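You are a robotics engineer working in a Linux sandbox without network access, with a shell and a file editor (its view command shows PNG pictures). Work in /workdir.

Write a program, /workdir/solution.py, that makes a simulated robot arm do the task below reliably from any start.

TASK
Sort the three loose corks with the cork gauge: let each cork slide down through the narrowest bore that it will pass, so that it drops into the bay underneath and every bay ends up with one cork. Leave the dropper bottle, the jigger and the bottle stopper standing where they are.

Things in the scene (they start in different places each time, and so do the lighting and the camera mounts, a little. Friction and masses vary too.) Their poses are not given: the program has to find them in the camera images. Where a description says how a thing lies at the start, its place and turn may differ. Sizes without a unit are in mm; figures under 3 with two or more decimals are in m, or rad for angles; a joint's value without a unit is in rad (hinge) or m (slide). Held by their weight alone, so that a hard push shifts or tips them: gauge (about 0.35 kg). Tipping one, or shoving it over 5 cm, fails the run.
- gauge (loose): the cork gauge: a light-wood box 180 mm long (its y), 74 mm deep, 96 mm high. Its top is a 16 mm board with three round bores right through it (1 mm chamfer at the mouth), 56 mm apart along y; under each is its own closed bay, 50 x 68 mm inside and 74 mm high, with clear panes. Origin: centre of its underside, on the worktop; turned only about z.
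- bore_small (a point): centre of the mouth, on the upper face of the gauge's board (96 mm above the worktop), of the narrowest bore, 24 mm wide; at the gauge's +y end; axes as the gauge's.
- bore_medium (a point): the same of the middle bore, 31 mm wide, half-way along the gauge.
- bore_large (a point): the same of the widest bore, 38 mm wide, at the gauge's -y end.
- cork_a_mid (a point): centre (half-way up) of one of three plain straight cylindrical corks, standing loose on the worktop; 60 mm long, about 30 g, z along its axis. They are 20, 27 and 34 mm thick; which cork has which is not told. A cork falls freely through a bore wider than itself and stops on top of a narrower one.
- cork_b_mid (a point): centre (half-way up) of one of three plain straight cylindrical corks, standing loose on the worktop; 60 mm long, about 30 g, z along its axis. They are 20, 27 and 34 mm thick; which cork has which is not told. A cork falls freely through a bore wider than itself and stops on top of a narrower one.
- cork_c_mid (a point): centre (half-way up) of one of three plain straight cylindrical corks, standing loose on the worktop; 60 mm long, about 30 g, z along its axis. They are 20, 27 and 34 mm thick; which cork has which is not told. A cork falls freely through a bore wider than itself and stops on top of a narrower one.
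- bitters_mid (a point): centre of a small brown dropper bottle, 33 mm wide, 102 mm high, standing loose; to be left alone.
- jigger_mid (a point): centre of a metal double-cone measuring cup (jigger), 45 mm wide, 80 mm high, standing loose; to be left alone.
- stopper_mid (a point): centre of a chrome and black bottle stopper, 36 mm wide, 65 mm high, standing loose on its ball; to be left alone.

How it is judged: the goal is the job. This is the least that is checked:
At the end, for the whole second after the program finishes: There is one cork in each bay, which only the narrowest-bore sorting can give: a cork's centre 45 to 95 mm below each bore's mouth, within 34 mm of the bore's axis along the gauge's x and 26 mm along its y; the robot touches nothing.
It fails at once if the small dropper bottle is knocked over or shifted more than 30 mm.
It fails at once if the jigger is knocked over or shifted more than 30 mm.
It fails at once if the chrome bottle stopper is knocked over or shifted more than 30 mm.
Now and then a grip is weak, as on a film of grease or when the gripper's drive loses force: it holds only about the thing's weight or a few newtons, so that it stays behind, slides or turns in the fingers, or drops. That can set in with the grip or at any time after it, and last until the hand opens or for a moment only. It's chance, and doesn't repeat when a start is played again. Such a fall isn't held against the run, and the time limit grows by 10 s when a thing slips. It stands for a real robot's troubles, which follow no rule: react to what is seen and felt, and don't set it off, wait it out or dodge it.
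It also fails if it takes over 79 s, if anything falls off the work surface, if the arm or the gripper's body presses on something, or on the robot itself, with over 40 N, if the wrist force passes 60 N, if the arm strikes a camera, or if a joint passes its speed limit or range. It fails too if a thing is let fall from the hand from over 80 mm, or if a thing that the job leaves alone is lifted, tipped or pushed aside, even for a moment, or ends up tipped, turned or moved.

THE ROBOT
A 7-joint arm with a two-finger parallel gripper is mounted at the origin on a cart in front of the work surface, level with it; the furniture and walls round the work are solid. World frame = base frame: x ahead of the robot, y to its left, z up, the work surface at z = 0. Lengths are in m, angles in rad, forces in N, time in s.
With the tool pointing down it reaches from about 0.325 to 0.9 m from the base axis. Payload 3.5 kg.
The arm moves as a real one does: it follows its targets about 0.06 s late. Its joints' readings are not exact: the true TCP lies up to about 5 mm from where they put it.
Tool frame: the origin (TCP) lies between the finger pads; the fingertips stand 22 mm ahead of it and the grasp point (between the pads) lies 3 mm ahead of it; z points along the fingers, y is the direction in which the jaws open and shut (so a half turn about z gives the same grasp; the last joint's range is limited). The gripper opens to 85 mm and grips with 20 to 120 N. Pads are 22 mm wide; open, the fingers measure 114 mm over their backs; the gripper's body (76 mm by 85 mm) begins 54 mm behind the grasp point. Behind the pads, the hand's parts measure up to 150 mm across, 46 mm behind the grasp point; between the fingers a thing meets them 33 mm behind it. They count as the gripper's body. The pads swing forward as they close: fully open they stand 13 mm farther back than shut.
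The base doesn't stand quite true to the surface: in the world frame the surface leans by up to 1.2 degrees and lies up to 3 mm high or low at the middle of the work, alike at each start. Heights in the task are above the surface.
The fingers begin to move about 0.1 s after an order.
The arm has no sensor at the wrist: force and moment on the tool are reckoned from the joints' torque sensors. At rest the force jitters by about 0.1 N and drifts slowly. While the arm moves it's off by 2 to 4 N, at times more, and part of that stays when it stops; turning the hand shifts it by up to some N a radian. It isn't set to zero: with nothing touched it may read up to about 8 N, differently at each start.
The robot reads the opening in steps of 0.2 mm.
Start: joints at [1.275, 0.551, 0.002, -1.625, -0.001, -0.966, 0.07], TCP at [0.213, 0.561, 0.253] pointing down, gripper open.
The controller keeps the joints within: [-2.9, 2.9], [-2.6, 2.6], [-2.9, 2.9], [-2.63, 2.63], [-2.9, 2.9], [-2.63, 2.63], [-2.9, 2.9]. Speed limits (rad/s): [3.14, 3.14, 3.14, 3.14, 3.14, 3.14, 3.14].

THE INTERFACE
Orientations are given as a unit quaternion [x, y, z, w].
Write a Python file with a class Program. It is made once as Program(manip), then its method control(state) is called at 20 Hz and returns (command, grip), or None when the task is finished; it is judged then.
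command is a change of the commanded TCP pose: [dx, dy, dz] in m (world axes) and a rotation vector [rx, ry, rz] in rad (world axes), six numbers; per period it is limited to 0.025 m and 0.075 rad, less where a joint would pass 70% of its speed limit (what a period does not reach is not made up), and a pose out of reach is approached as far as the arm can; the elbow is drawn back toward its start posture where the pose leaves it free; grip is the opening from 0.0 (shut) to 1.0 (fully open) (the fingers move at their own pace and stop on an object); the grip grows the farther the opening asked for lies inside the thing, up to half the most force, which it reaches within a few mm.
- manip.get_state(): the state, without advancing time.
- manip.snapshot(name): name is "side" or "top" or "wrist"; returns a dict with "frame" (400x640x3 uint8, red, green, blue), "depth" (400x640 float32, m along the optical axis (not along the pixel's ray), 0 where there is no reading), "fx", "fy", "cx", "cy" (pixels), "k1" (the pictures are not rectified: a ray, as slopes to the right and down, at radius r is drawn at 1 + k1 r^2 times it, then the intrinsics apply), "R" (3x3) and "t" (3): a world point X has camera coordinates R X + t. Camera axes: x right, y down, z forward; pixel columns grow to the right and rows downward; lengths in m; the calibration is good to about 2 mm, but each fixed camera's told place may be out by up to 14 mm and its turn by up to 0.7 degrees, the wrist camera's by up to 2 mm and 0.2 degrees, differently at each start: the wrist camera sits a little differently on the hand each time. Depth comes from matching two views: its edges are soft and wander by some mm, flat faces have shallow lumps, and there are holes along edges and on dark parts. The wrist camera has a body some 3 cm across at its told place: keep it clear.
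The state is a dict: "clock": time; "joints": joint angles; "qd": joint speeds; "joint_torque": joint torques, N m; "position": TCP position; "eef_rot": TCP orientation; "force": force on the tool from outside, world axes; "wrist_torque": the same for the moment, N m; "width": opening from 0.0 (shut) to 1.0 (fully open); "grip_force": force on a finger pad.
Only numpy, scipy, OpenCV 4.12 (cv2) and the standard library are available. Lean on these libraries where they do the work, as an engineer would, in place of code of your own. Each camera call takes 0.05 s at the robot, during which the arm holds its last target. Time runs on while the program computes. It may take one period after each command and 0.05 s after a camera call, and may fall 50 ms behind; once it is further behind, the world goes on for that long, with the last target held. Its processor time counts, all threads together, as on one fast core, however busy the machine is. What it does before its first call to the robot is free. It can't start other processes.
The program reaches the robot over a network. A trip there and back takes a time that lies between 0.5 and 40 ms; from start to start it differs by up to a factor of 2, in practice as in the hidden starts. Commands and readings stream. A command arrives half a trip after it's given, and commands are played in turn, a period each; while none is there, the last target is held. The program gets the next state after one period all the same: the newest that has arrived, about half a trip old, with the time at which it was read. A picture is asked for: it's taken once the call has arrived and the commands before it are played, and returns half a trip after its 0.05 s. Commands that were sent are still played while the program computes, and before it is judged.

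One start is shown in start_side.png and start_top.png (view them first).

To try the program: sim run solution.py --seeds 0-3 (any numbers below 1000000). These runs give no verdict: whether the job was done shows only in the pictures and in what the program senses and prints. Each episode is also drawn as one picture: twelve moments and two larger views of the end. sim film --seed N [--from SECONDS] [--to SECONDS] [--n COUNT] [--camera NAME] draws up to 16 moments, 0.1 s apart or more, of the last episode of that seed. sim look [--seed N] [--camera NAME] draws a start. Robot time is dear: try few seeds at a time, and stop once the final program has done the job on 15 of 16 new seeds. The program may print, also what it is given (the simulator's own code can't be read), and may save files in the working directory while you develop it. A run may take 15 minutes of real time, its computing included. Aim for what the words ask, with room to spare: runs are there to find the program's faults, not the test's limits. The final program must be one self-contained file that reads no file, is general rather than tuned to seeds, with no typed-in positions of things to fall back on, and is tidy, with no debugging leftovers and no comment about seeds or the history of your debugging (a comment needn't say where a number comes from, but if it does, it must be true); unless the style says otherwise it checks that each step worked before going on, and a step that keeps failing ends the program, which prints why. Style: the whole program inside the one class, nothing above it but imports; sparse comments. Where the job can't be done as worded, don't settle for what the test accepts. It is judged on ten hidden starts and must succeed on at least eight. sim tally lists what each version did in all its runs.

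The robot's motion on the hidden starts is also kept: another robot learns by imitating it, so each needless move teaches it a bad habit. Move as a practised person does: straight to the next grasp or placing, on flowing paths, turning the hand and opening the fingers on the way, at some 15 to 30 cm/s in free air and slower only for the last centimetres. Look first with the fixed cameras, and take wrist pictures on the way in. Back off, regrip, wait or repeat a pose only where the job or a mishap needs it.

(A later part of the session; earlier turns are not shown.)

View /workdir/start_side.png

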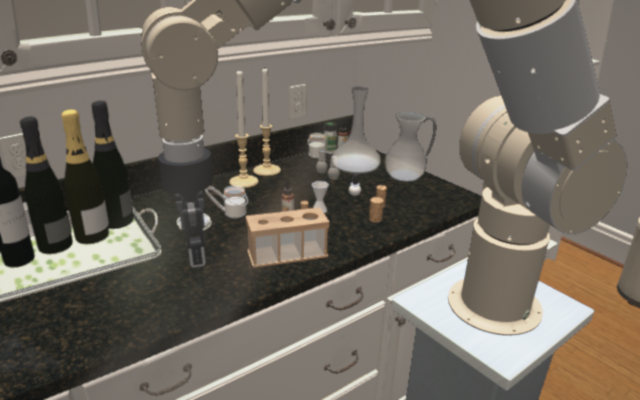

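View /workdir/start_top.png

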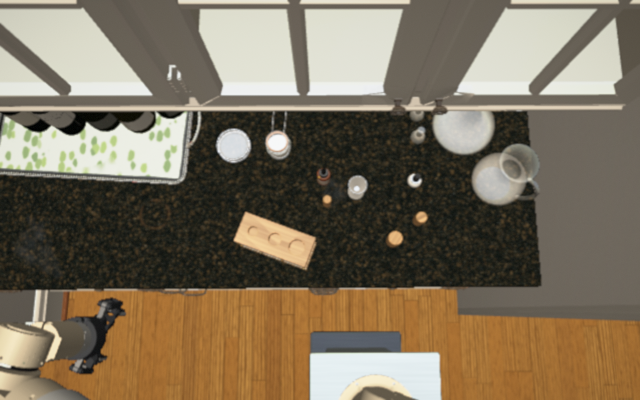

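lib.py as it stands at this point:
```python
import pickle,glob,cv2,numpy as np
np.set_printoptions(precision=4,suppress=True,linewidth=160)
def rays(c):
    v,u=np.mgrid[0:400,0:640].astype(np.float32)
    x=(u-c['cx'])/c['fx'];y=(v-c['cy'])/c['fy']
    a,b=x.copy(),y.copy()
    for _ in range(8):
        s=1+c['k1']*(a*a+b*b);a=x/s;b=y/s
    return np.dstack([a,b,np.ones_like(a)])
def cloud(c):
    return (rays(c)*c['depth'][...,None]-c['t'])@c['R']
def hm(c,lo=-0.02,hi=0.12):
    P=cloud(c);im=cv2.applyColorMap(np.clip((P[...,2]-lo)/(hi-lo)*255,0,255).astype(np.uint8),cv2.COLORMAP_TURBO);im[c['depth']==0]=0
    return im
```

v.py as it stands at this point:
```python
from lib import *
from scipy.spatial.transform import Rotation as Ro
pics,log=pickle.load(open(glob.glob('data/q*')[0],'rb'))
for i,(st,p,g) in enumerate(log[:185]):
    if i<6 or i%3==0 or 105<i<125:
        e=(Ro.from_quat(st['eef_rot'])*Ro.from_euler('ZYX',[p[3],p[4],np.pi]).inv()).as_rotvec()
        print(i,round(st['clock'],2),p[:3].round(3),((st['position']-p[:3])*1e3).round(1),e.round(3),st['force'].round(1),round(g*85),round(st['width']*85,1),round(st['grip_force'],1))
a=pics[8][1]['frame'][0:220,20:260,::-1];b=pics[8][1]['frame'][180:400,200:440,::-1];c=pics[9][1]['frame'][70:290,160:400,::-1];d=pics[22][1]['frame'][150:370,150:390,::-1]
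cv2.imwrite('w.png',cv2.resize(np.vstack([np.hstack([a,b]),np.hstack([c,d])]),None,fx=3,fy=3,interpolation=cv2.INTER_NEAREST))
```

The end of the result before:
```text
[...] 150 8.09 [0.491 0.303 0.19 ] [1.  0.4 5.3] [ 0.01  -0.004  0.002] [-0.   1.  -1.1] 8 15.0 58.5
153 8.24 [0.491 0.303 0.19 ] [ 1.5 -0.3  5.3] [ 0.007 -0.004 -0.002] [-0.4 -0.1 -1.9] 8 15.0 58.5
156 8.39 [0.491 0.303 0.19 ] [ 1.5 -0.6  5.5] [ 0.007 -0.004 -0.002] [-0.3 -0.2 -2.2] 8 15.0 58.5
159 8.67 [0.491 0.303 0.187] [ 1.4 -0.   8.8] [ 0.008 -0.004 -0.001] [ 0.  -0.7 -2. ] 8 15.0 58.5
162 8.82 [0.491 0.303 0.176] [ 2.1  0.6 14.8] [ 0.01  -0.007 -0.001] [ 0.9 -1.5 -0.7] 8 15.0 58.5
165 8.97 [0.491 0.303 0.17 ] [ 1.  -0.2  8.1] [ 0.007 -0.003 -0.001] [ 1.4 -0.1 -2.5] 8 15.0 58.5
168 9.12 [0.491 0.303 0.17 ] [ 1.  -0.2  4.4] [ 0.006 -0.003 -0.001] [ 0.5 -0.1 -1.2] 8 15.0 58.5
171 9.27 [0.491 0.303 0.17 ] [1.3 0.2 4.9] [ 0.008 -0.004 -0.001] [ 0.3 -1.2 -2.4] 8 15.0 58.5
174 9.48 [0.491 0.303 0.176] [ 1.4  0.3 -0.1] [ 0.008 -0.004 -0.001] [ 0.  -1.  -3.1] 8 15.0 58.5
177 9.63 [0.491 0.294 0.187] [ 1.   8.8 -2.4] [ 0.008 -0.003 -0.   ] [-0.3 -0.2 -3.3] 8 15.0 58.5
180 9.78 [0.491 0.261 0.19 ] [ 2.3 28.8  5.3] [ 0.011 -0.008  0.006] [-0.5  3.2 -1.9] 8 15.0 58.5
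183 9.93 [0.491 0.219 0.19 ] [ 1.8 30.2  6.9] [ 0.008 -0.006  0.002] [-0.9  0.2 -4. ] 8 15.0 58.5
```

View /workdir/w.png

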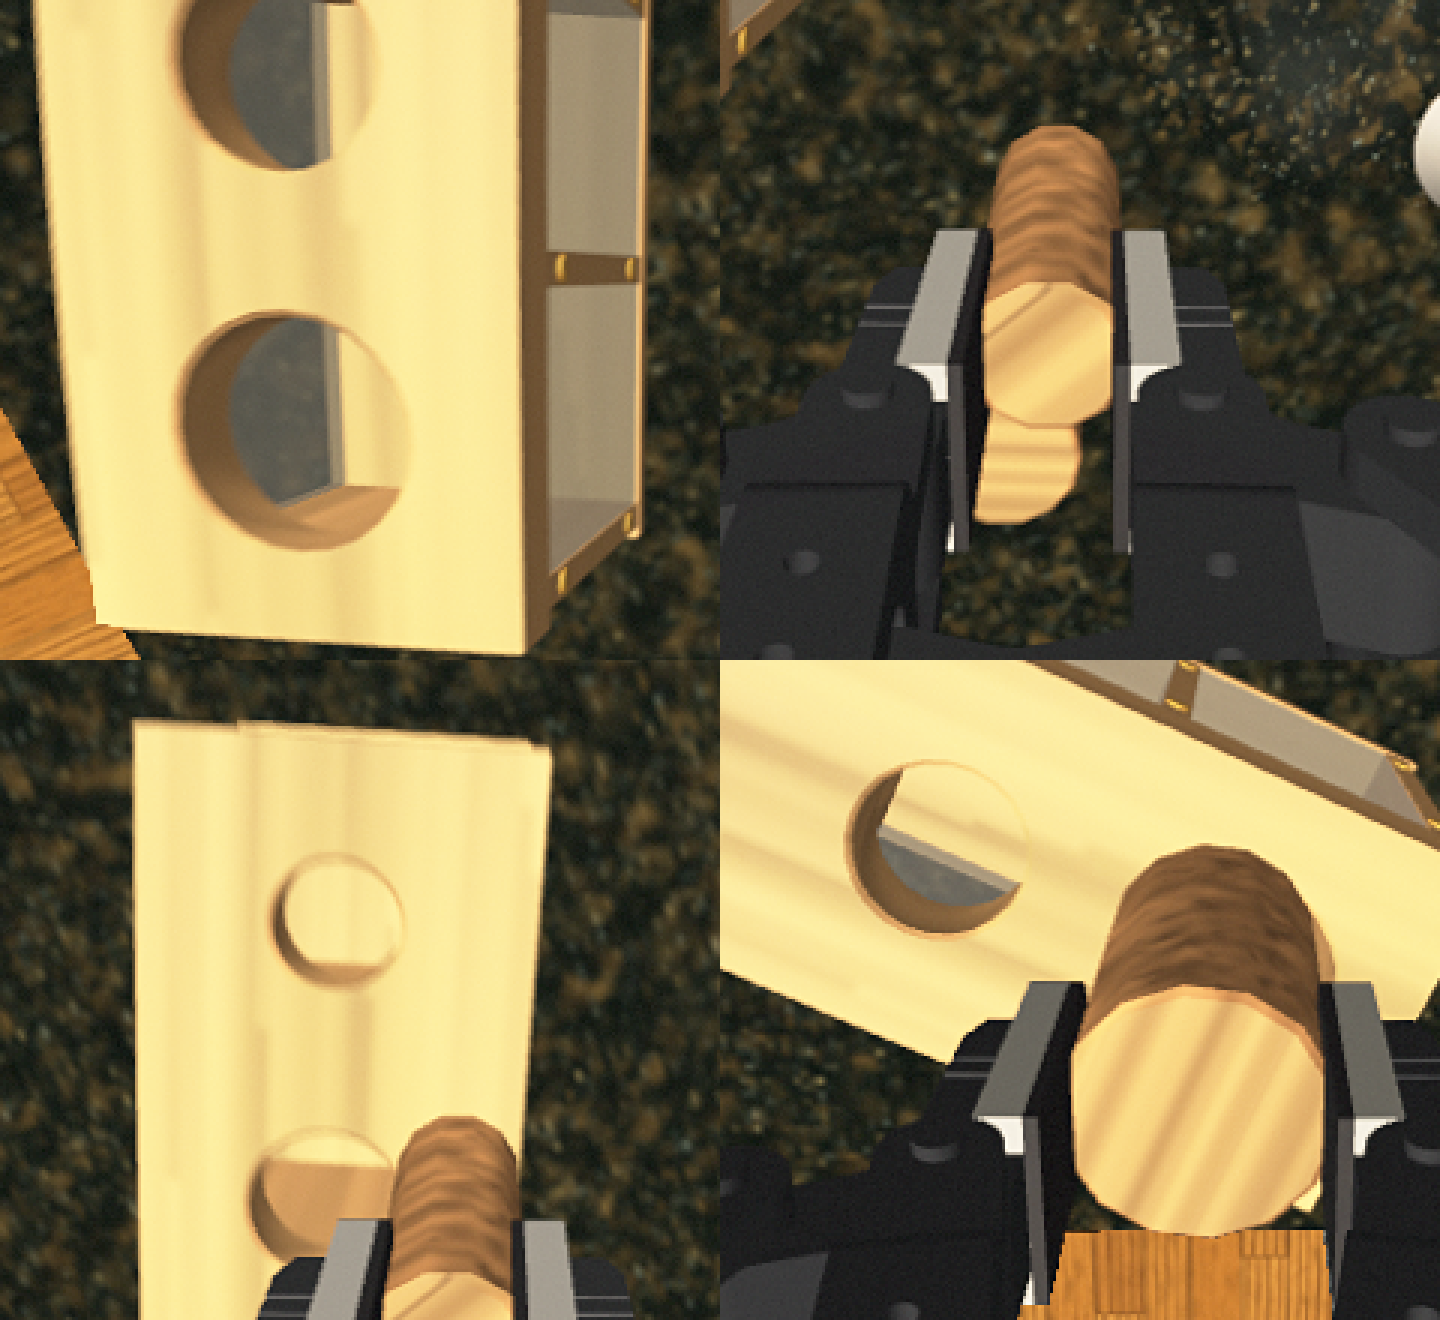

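```bash
cd /workdir; cat > solution.py <<'E'
from collections import deque
from types import SimpleNamespace

import cv2
import numpy as np
from scipy import ndimage
from scipy.optimize import least_squares
from scipy.spatial import cKDTree
from scipy.spatial.transform import Rotation


class Program:
    RADII = (0.010, 0.0135, 0.017)
    HALF = 0.030
    BORES = ((0.056, 0.012), (0.0, 0.0155), (-0.056, 0.019))
    BOARD = (0.037, 0.090, 0.096)

    def __init__(self, manip):
        self.manip = manip
        self.rays = {}

    def look(self, name):
        shot = self.manip.snapshot(name)
        pic = SimpleNamespace(**shot)
        pic.K = np.array([[pic.fx, 0, pic.cx], [0, pic.fy, pic.cy], [0, 0, 1]])
        step = 2 if name == "wrist" else 1
        if name not in self.rays:
            v, u = np.mgrid[0:400:step, 0:640:step].astype(np.float32)
            slopes = cv2.undistortPoints(np.dstack([u, v]).reshape(-1, 1, 2), pic.K, np.array([pic.k1, 0, 0, 0]))
            self.rays[name] = np.dstack([slopes.reshape(*u.shape, 2), np.ones_like(u)])
        depth = pic.depth[::step, ::step]
        valid = depth > 0
        pic.eye = -pic.R.T @ pic.t
        pic.points = (self.rays[name] * depth[..., None])[valid] @ pic.R + pic.eye
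        hsv = cv2.cvtColor(pic.frame[::step, ::step], cv2.COLOR_RGB2HSV)
        pic.woody = cv2.inRange(hsv, (6, 75, 45), (28, 220, 255))[valid] > 0
        pic.green = cv2.GaussianBlur(pic.frame[..., 1].astype(np.float32), (3, 3), 0.7)
        pic.plane = self.fit_plane(pic.points[::13])
        pic.height = pic.points[:, 2] - pic.points[:, :2] @ pic.plane[:2] - pic.plane[2]
        return pic

    @staticmethod
    def fit_plane(points):
        points = points[(abs(points[:, 2]) < 0.04) & (points[:, 0] > 0.25)]
        design = np.c_[points[:, :2], np.ones(len(points))]
        plane = np.array([0, 0, np.median(points[:, 2])])
        for band in (0.015, 0.008, 0.004, 0.003):
            near = abs(design @ plane - points[:, 2]) < band
            plane = np.linalg.lstsq(design[near], points[near, 2], rcond=None)[0]
        return plane

    @staticmethod
    def project(pic, points):
        cam = points @ pic.R.T + pic.t
        slopes = cam[..., :2] / np.maximum(cam[..., 2:], 0.01)
        slopes = slopes * (1 + pic.k1 * np.minimum((slopes ** 2).sum(-1, keepdims=True), 2))
        return slopes * (pic.fx, pic.fy) + (pic.cx, pic.cy), cam[..., 2]

    @staticmethod
    def sample(image, pixels, mode=cv2.INTER_NEAREST):
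        return cv2.remap(image, pixels.astype(np.float32), None, mode)

    def find_edges(self, pic, points, outward, span, either=False):
        pixels, depth = self.project(pic, points)
        normal = self.project(pic, points + 0.001 * outward)[0] - pixels
        normal /= np.linalg.norm(normal, axis=1, keepdims=True) + 1e-9
        offsets = np.arange(-span - 1, span + 1.1, 0.5)
        lines = pixels[:, None] + offsets[:, None] * normal[:, None]
        profile = self.sample(pic.green, lines, cv2.INTER_LINEAR)
        fall = profile[:, :-4] - profile[:, 4:]
        fall = np.where(np.reshape(either, (-1, 1)), abs(fall), fall)
        peak = fall.max(1)
        weight = np.maximum(fall - 0.7 * peak[:, None], 0) * (abs(np.arange(fall.shape[1]) - fall.argmax(1)[:, None]) <= 3)
        shift = weight @ offsets[2:-2] / (weight.sum(1) + 1e-9)
        seen = self.sample(pic.depth, lines)
        hidden = ((seen > 0) & (seen < depth[:, None] - 0.02)).any(1)
        inside = ((pixels > span + 2) & (pixels < np.array([638, 398]) - span)).all(1)
        good = inside & ~hidden & (peak > 18)
        return good, (pixels + shift[:, None] * normal)[good], normal[good]

    def board_frame(self, yaw, up):
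        y = np.cross(up, [np.cos(yaw), np.sin(yaw), 0])
        y /= np.linalg.norm(y)
        return np.c_[np.cross(y, up), y, up]

    def fit_gauge(self, pic, centre, yaw, reach):
        a, b, h = self.BOARD
        up = np.r_[-pic.plane[:2], 1] / np.linalg.norm(np.r_[pic.plane[:2], 1])
        frame = self.board_frame(yaw, up)
        centre = np.r_[centre[:2], pic.plane @ np.r_[centre[:2], 1] + h]
        cell = 0.002
        n = int(reach / cell)
        x, y = np.mgrid[-23 - n:24 + n, -50 - n:51 + n] * cell
        pixels, depth = self.project(pic, centre + np.dstack([x, y]) @ frame[:, :2].T)
        seen = self.sample(pic.depth, pixels)
        evidence = (abs(seen - depth) < 0.005).astype(np.float32) - (seen > depth + 0.008)
        board = (abs(x) < a) & (abs(y) < b)
        for along, radius in self.BORES:
            board &= np.hypot(x, y - along) > radius
        template = (2 * board[n:-n, n:-n] - 1).astype(np.float32)
        score = cv2.matchTemplate(evidence, template, cv2.TM_CCORR)
        i, j = np.unravel_index(score.argmax(), score.shape)
        centre = centre + frame[:, :2] @ ((np.array([i, j]) - n) * cell)
        local = (pic.points[abs(pic.height - h) < 0.005] - centre) @ frame
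        local = local[(abs(local[:, 0]) < a) & (abs(local[:, 1]) < b)]
        if len(local) < 300:
            return None
        dz=np.median(local[:, 2])
        centre = centre + up * dz

        turn = np.linspace(0, 2 * np.pi, 40, endpoint=False)
        ring = np.c_[np.cos(turn), np.sin(turn), 0 * turn]
        model = [ring * (radius + 0.0005) + (0, along, -0.0005) for along, radius in self.BORES]
        outward = [-ring] * 3
        for side in (-1, 1):
            model += [np.linspace((side * a, 0.005 - b, 0), (side * a, b - 0.005, 0), 30),
                      np.linspace((0.005 - a, side * b, 0), (a - 0.005, side * b, 0), 20)]
            outward += [np.tile((side, 0, 0), (30, 1)), np.tile((0, side, 0), (20, 1))]
        model, outward = np.vstack(model), np.vstack(outward)

        def place(p, points):
            return centre + frame[:, :2] @ p[:2] + points @ self.board_frame(yaw + p[2], up).T

        p = np.zeros(3)
        for span in (8, 3):
            good, found, normal = self.find_edges(pic, place(p, model), outward @ frame.T, span)
            if good.sum() < 40:
                return None
            fit = least_squares(lambda q: ((self.project(pic, place(q, model[good]))[0] - found) * normal).sum(1),
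                                p, loss="soft_l1", f_scale=0.5, x_scale=(0.001, 0.001, 0.01), max_nfev=12, xtol=1e-3)
            p = fit.x
        self.dbg=(found,self.project(pic,place(p,model))[0],fit.fun,dz,p)
        return SimpleNamespace(centre=place(p, np.zeros(3)), yaw=yaw + p[2], frame=self.board_frame(yaw + p[2], up))

    def surface_distance(self, points, centre, axis, radius):
        offset = points - centre
        along = (offset * axis).sum(-1)
        across = np.sqrt(np.maximum((offset ** 2).sum(-1) - along ** 2, 0))
        return np.maximum(across - radius, abs(along) - self.HALF)

    def match_cork(self, points, eye, axes, radii):
        points = points[::len(points) // 300 + 1]
        view = eye - points.mean(0)
        axes = axes * np.where(axes @ view > 0, -1, 1)[:, None]
        side = np.cross(axes, view)
        side /= np.linalg.norm(side, axis=1, keepdims=True)
        front = np.cross(side, axes)
        u, v, w = axes @ points.T, front @ points.T, side @ points.T
        u0 = np.percentile(u, 4, axis=1) + self.HALF
        w0 = np.percentile(w, (5, 95), axis=1).mean(0)
        best = None
        for radius in radii:
            v0 = np.percentile(v - np.sqrt(np.maximum(radius ** 2 - (w - w0[:, None]) ** 2, 0)), 88, axis=1)
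            centres = u0[:, None] * axes + v0[:, None] * front + w0[:, None] * side
            miss = np.minimum(abs(self.surface_distance(points, centres[:, None], axes[:, None], radius)), 0.004).mean(1)
            k = miss.argmin()
            if best is None or miss[k] < best.miss:
                best = SimpleNamespace(centre=centres[k], axis=axes[k], radius=radius, miss=miss[k])
        return best

    def refine_cork(self, pic, points, cork, edges=True, wd=1/0.001):
        points = points[::len(points) // 200 + 1]
        side = np.cross(cork.axis, pic.eye - cork.centre)
        side /= np.linalg.norm(side)
        front = np.cross(side, cork.axis)
        turn = np.linspace(0, 2 * np.pi, 40, endpoint=False)
        ring = np.c_[np.cos(turn), np.sin(turn), 0 * turn]
        arc = ring[ring[:, 0] > 0.3]
        radius = cork.radius * 0.98
        model = np.vstack([ring * radius - (0, 0, self.HALF), arc * radius + (0, 0, self.HALF)])
        outward = np.vstack([ring, arc + (0, 0, 1)])
        either = np.arange(len(model)) >= len(ring)
        base = np.c_[front, np.cross(cork.axis, front), cork.axis]

        def pose(p):
            return cork.centre + p[:3], base @ cv2.Rodrigues(np.r_[p[3:], 0])[0]

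        def residual(p):
            centre, frame = pose(p)
            pixels = self.project(pic, centre + model[good] @ frame.T)[0]
            return np.r_[((pixels - found) * normal).sum(1), self.surface_distance(points, centre, frame[:, 2], radius) * wd]

        p = np.zeros(5)
        good, found, normal = np.zeros(len(model), bool), np.zeros((0, 2)), np.zeros((0, 2))
        for span in (0, 5, 3) if edges else (0,):
            if span:
                centre, frame = pose(p)
                good, found, normal = self.find_edges(pic, centre + model @ frame.T, outward @ frame.T, span, either)
            fit = least_squares(residual, p, loss="soft_l1", f_scale=0.5, x_scale=(0.001,) * 3 + (0.03,) * 2, max_nfev=8, xtol=1e-2)
            p = fit.x
        centre, frame = pose(p)
        self.dbg=(found,self.project(pic,centre+model@frame.T)[0],fit.fun)
        miss = np.minimum(abs(self.surface_distance(points, centre, frame[:, 2], radius)), 0.004).mean()
        return SimpleNamespace(centre=centre, axis=frame[:, 2], radius=cork.radius, miss=miss)
E
cat > v.py <<'E'
from lib import *
import time,solution
from scipy.spatial.transform import Rotation as Ro
pics,log=pickle.load(open(glob.glob('data/q*')[0],'rb'))
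class M:
    def snapshot(s,n):return s.c
m=M();S=solution.Program(m)
t,c,s0,s1=pics[10];Re=Ro.from_quat(s1['eef_rot']).as_matrix();Rm=c['R']@Re;tm=Re.T@(-c['R'].T@c['t']-s1['position']);print(Rm,tm)
def draw(im,d):
    for p in d[1]:cv2.circle(im,tuple(((p+.5)*2*16-8).astype(int)),12,(255,0,0),-1,8,4)
    for p in d[0]:cv2.circle(im,tuple(((p+.5)*2*16-8).astype(int)),12,(0,0,255),-1,8,4)
out=[]
for t,c,s0,s1 in pics:
    if t in('top','side'):continue
    m.c=c;t0=time.process_time();pic=S.look('wrist');t1=time.process_time()
    g=S.fit_gauge(pic,np.array([.4735,.2558]),-.443,.035);t2=time.process_time()
    im=cv2.resize(c['frame'][...,::-1],None,fx=2,fy=2)
    print(t.ljust(13),pic.plane,round(t1-t0,3),round(t2-t1,3),end=' ')
    if g: print(g.centre,round(g.yaw,4),len(S.dbg[0]),round(np.median(abs(S.dbg[2])),2),round(S.dbg[3],4),S.dbg[4]);draw(im,S.dbg)
    else: print()
    if t in('open','shut','lift','hover_moving','hover','hover_low'):
        r=.01 if s0['clock']<12 else .017
        Re=pic.R.T@Rm;p=pic.eye-Re@tm;L=(pic.points-p)@Re
        k=pic.woody&(abs(L[:,1])<r+.003)&(abs(L[:,0])<.025)&(L[:,2]<.07)&(L[:,2]>-.04)
        th=np.radians(np.arange(-90,90,4));t0=time.process_time()
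        k0=S.match_cork(pic.points[k],pic.eye,np.c_[np.sin(th),0*th,np.cos(th)]@Re.T,[r]);t1=time.process_time()
        k1=S.refine_cork(pic,pic.points[k],k0,False);t2=time.process_time();k2=S.refine_cork(pic,pic.points[k],k0);t3=time.process_time();draw(im,S.dbg)
        for q in(k0,k1,k2):print('       tip',((q.centre+.03*q.axis-p)@Re*1e3).round(2),'tail',((q.centre-.03*q.axis-p)@Re*1e3).round(2),round(q.miss*1e3,2))
        print('      ',round(t1-t0,3),round(t2-t1,3),round(t3-t2,3))
        if t in('lift','hover_moving','hover_low'):out.append(im[:,:960])
cv2.imwrite('w.png',np.vstack([np.hstack(out[i:i+2]) for i in(0,4)]))
E
OMP_NUM_THREADS=1 OPENBLAS_NUM_THREADS=1 python3 v.py
```

View /workdir/w.png

```text
[[-0.0004  1.      0.0007]
 [-0.9614 -0.0002 -0.2753]
 [-0.2753 -0.0008  0.9614]] [ 0.0696  0.005  -0.1207]
gauge_moving  [-0.0047  0.0117  0.0003] 0.016 0.016 [0.4572 0.2478 0.097 ] -0.4435 136 0.33 -0.0 [ 0.0027 -0.0022 -0.0005]
gauge_still   [-0.0039  0.0111  0.0001] 0.005 0.012 [0.4568 0.2483 0.097 ] -0.4409 172 0.36 -0.0 [ 0.0002 -0.0019  0.0021]
cork_moving   [-0.0031  0.0088  0.0005] 0.005 0.011 [0.4578 0.2463 0.0973] -0.4418 135 0.75 -0.0 [-0.0001  0.0006  0.0012]
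cork_still    [-0.0029  0.0081  0.0005] 0.005 0.01 [0.4579 0.2468 0.0972] -0.4428 102 0.55 0.0 [-0.0003  0.0012  0.0002]
cork_close    [-0.0029  0.0082  0.0003] 0.004 0.012 [0.4572 0.2469 0.0969] -0.4406 79 0.62 -0.0001 [-0.0029  0.0009  0.0024]
open          [-0.0033  0.0082  0.0003] 0.004 0.003 
       tip [16.16 -0.31 61.06] tail [-6.31 -0.31  5.43] 2.3
       tip [ 6.44 -2.55 65.86] tail [-4.9  -1.68  6.94] 1.62
       tip [ 5.09 -2.62 66.04] tail [-3.25 -1.22  6.64] 1.62
       0.002 0.005 0.012
shut          [-0.0031  0.0084  0.0002] 0.005 0.003 
       tip [11.2  -1.03 63.32] tail [-3.32 -1.03  5.11] 2.33
       tip [ 5.71 -0.79 65.74] tail [-4.11 -0.68  6.55] 1.79
       tip [ 8.4   0.84 65.75] tail [-3.85 -0.19  7.02] 1.9
       0.002 0.005 0.013
lift          [-0.003   0.0081  0.0005] 0.004 0.011 [0.4572 0.2469 0.0971] -0.442 104 0.76 -0.0 [-0.0009  0.001   0.001 ]
       tip [-3.01 -0.95 64.97] tail [-0.91 -0.95  5.01] 1.08
       tip [-2.41 -1.1  66.19] tail [-2.22 -1.21  6.19] 0.55
       tip [-2.69 -1.54 66.3 ] tail [-1.79 -0.84  6.31] 0.57
       0.002 0.004 0.01
hover_moving  [-0.0034  0.0101  0.0002] 0.004 0.011 [0.4575 0.2496 0.0972] -0.4436 122 0.49 0.0 [ 0.0002  0.0015 -0.0006]
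       tip [-0.51 -1.24 65.23] tail [-2.6  -1.24  5.26] 0.92
       tip [-2.05 -1.33 66.16] tail [-2.31 -0.83  6.16] 0.63
       tip [-2.63 -1.43 66.18] tail [-1.86 -0.61  6.19] 0.66
       0.002 0.004 0.01
hover         [-0.0038  0.0109  0.0001] 0.004 0.011 [0.4567 0.2481 0.097 ] -0.4463 86 0.51 -0.0 [ 0.0001 -0.0021 -0.0033]
       tip [-0.61 -1.42 65.25] tail [-2.71 -1.42  5.29] 0.88
       tip [-2.17 -1.21 66.08] tail [-2.17 -0.95  6.08] 0.59
       tip [-2.58 -1.52 66.18] tail [-1.74 -0.67  6.19] 0.62
       0.002 0.004 0.009
hover_low     [-0.0037  0.0111 -0.0001] 0.005 0.012 [0.4564 0.248  0.097 ] -0.4474 75 0.41 0.0 [-0.0001 -0.0023 -0.0044]
       tip [-0.67 -1.08 62.62] tail [-2.77 -1.08  2.65] 1.77
       tip [-2.02 -0.81 66.19] tail [-2.43 -1.17  6.19] 0.68
       tip [-2.64 -1.47 66.29] tail [-1.8  -0.44  6.31] 0.72
       0.002 0.005 0.011
cork_moving   [-0.0037  0.0071  0.001 ] 0.004 0.012 [0.458  0.2477 0.097 ] -0.4468 109 0.53 -0.0001 [-0.0025  0.002  -0.0038]
cork_still    [-0.0041  0.007   0.0012] 0.004 0.013 [0.4576 0.248  0.097 ] -0.445 90 0.38 -0.0001 [-0.003   0.0022 -0.002 ]
cork_close    [-0.0039  0.0072  0.001 ] 0.004 0.003 
open          [-0.0039  0.0076  0.0009] 0.004 0.002 
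       tip [ 0.33  0.07 64.86] tail [-1.77  0.07  4.89] 1.82
       tip [-1.05  0.35 65.88] tail [-4.5   0.02  5.98] 1.09
       tip [-3.92  0.09 65.96] tail [-3.17  0.34  5.97] 0.91
       0.002 0.005 0.013
shut          [-0.0035  0.0076  0.0007] 0.005 0.003 
       tip [-0.43 -0.07 64.68] tail [-2.53 -0.07  4.72] 1.64
       tip [-1.52  0.23 65.83] tail [-3.67 -1.1   5.88] 0.93
       tip [-3.7  -0.36 65.84] tail [-2.81 -0.89  5.84] 0.82
       0.002 0.006 0.012
lift          [-0.004   0.0074  0.0013] 0.004 0.013 [0.4576 0.2484 0.0971] -0.4517 74 0.56 -0.0001 [-0.0032  0.0025 -0.0087]
       tip [-5.01 -1.15 64.85] tail [-2.92 -1.15  4.89] 0.82
       tip [-3.91 -1.23 65.92] tail [-3.25 -0.7   5.93] 0.37
       tip [-4.19 -0.89 66.  ] tail [-2.88 -0.72  6.01] 0.39
       0.002 0.004 0.01
hover_moving  [-0.004   0.0089  0.0011] 0.004 0.012 [0.4573 0.25   0.0974] -0.4387 151 0.57 -0.0 [-0.0022  0.0018  0.0043]
       tip [-4.8  -1.15 65.03] tail [-2.71 -1.15  5.06] 0.75
       tip [-3.68 -1.07 65.96] tail [-3.17 -1.12  5.97] 0.39
       tip [-4.1  -0.81 66.04] tail [-2.83 -0.85  6.05] 0.41
       0.002 0.004 0.008
hover         [-0.0044  0.0096  0.001 ] 0.004 0.011 [0.4571 0.2494 0.0974] -0.4411 146 0.34 0.0 [-0.002  -0.0008  0.0019]
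       tip [-4.93 -0.55 64.83] tail [-2.84 -0.55  4.87] 0.88
       tip [-3.99 -1.02 65.97] tail [-3.38 -0.89  5.97] 0.49
       tip [-4.32 -0.77 66.1 ] tail [-2.92 -0.77  6.11] 0.53
       0.002 0.004 0.01
hover_low     [-0.0044  0.0098  0.0009] 0.004 0.012 [0.4571 0.2495 0.0974] -0.4406 146 0.43 0.0 [-0.0021 -0.0008  0.0024]
       tip [-4.85 -0.72 64.99] tail [-2.75 -0.72  5.03] 0.78
       tip [-3.79 -1.17 65.93] tail [-3.19 -0.76  5.93] 0.45
       tip [-4.26 -0.76 65.97] tail [-2.86 -0.66  5.99] 0.47
       0.002 0.005 0.012
```

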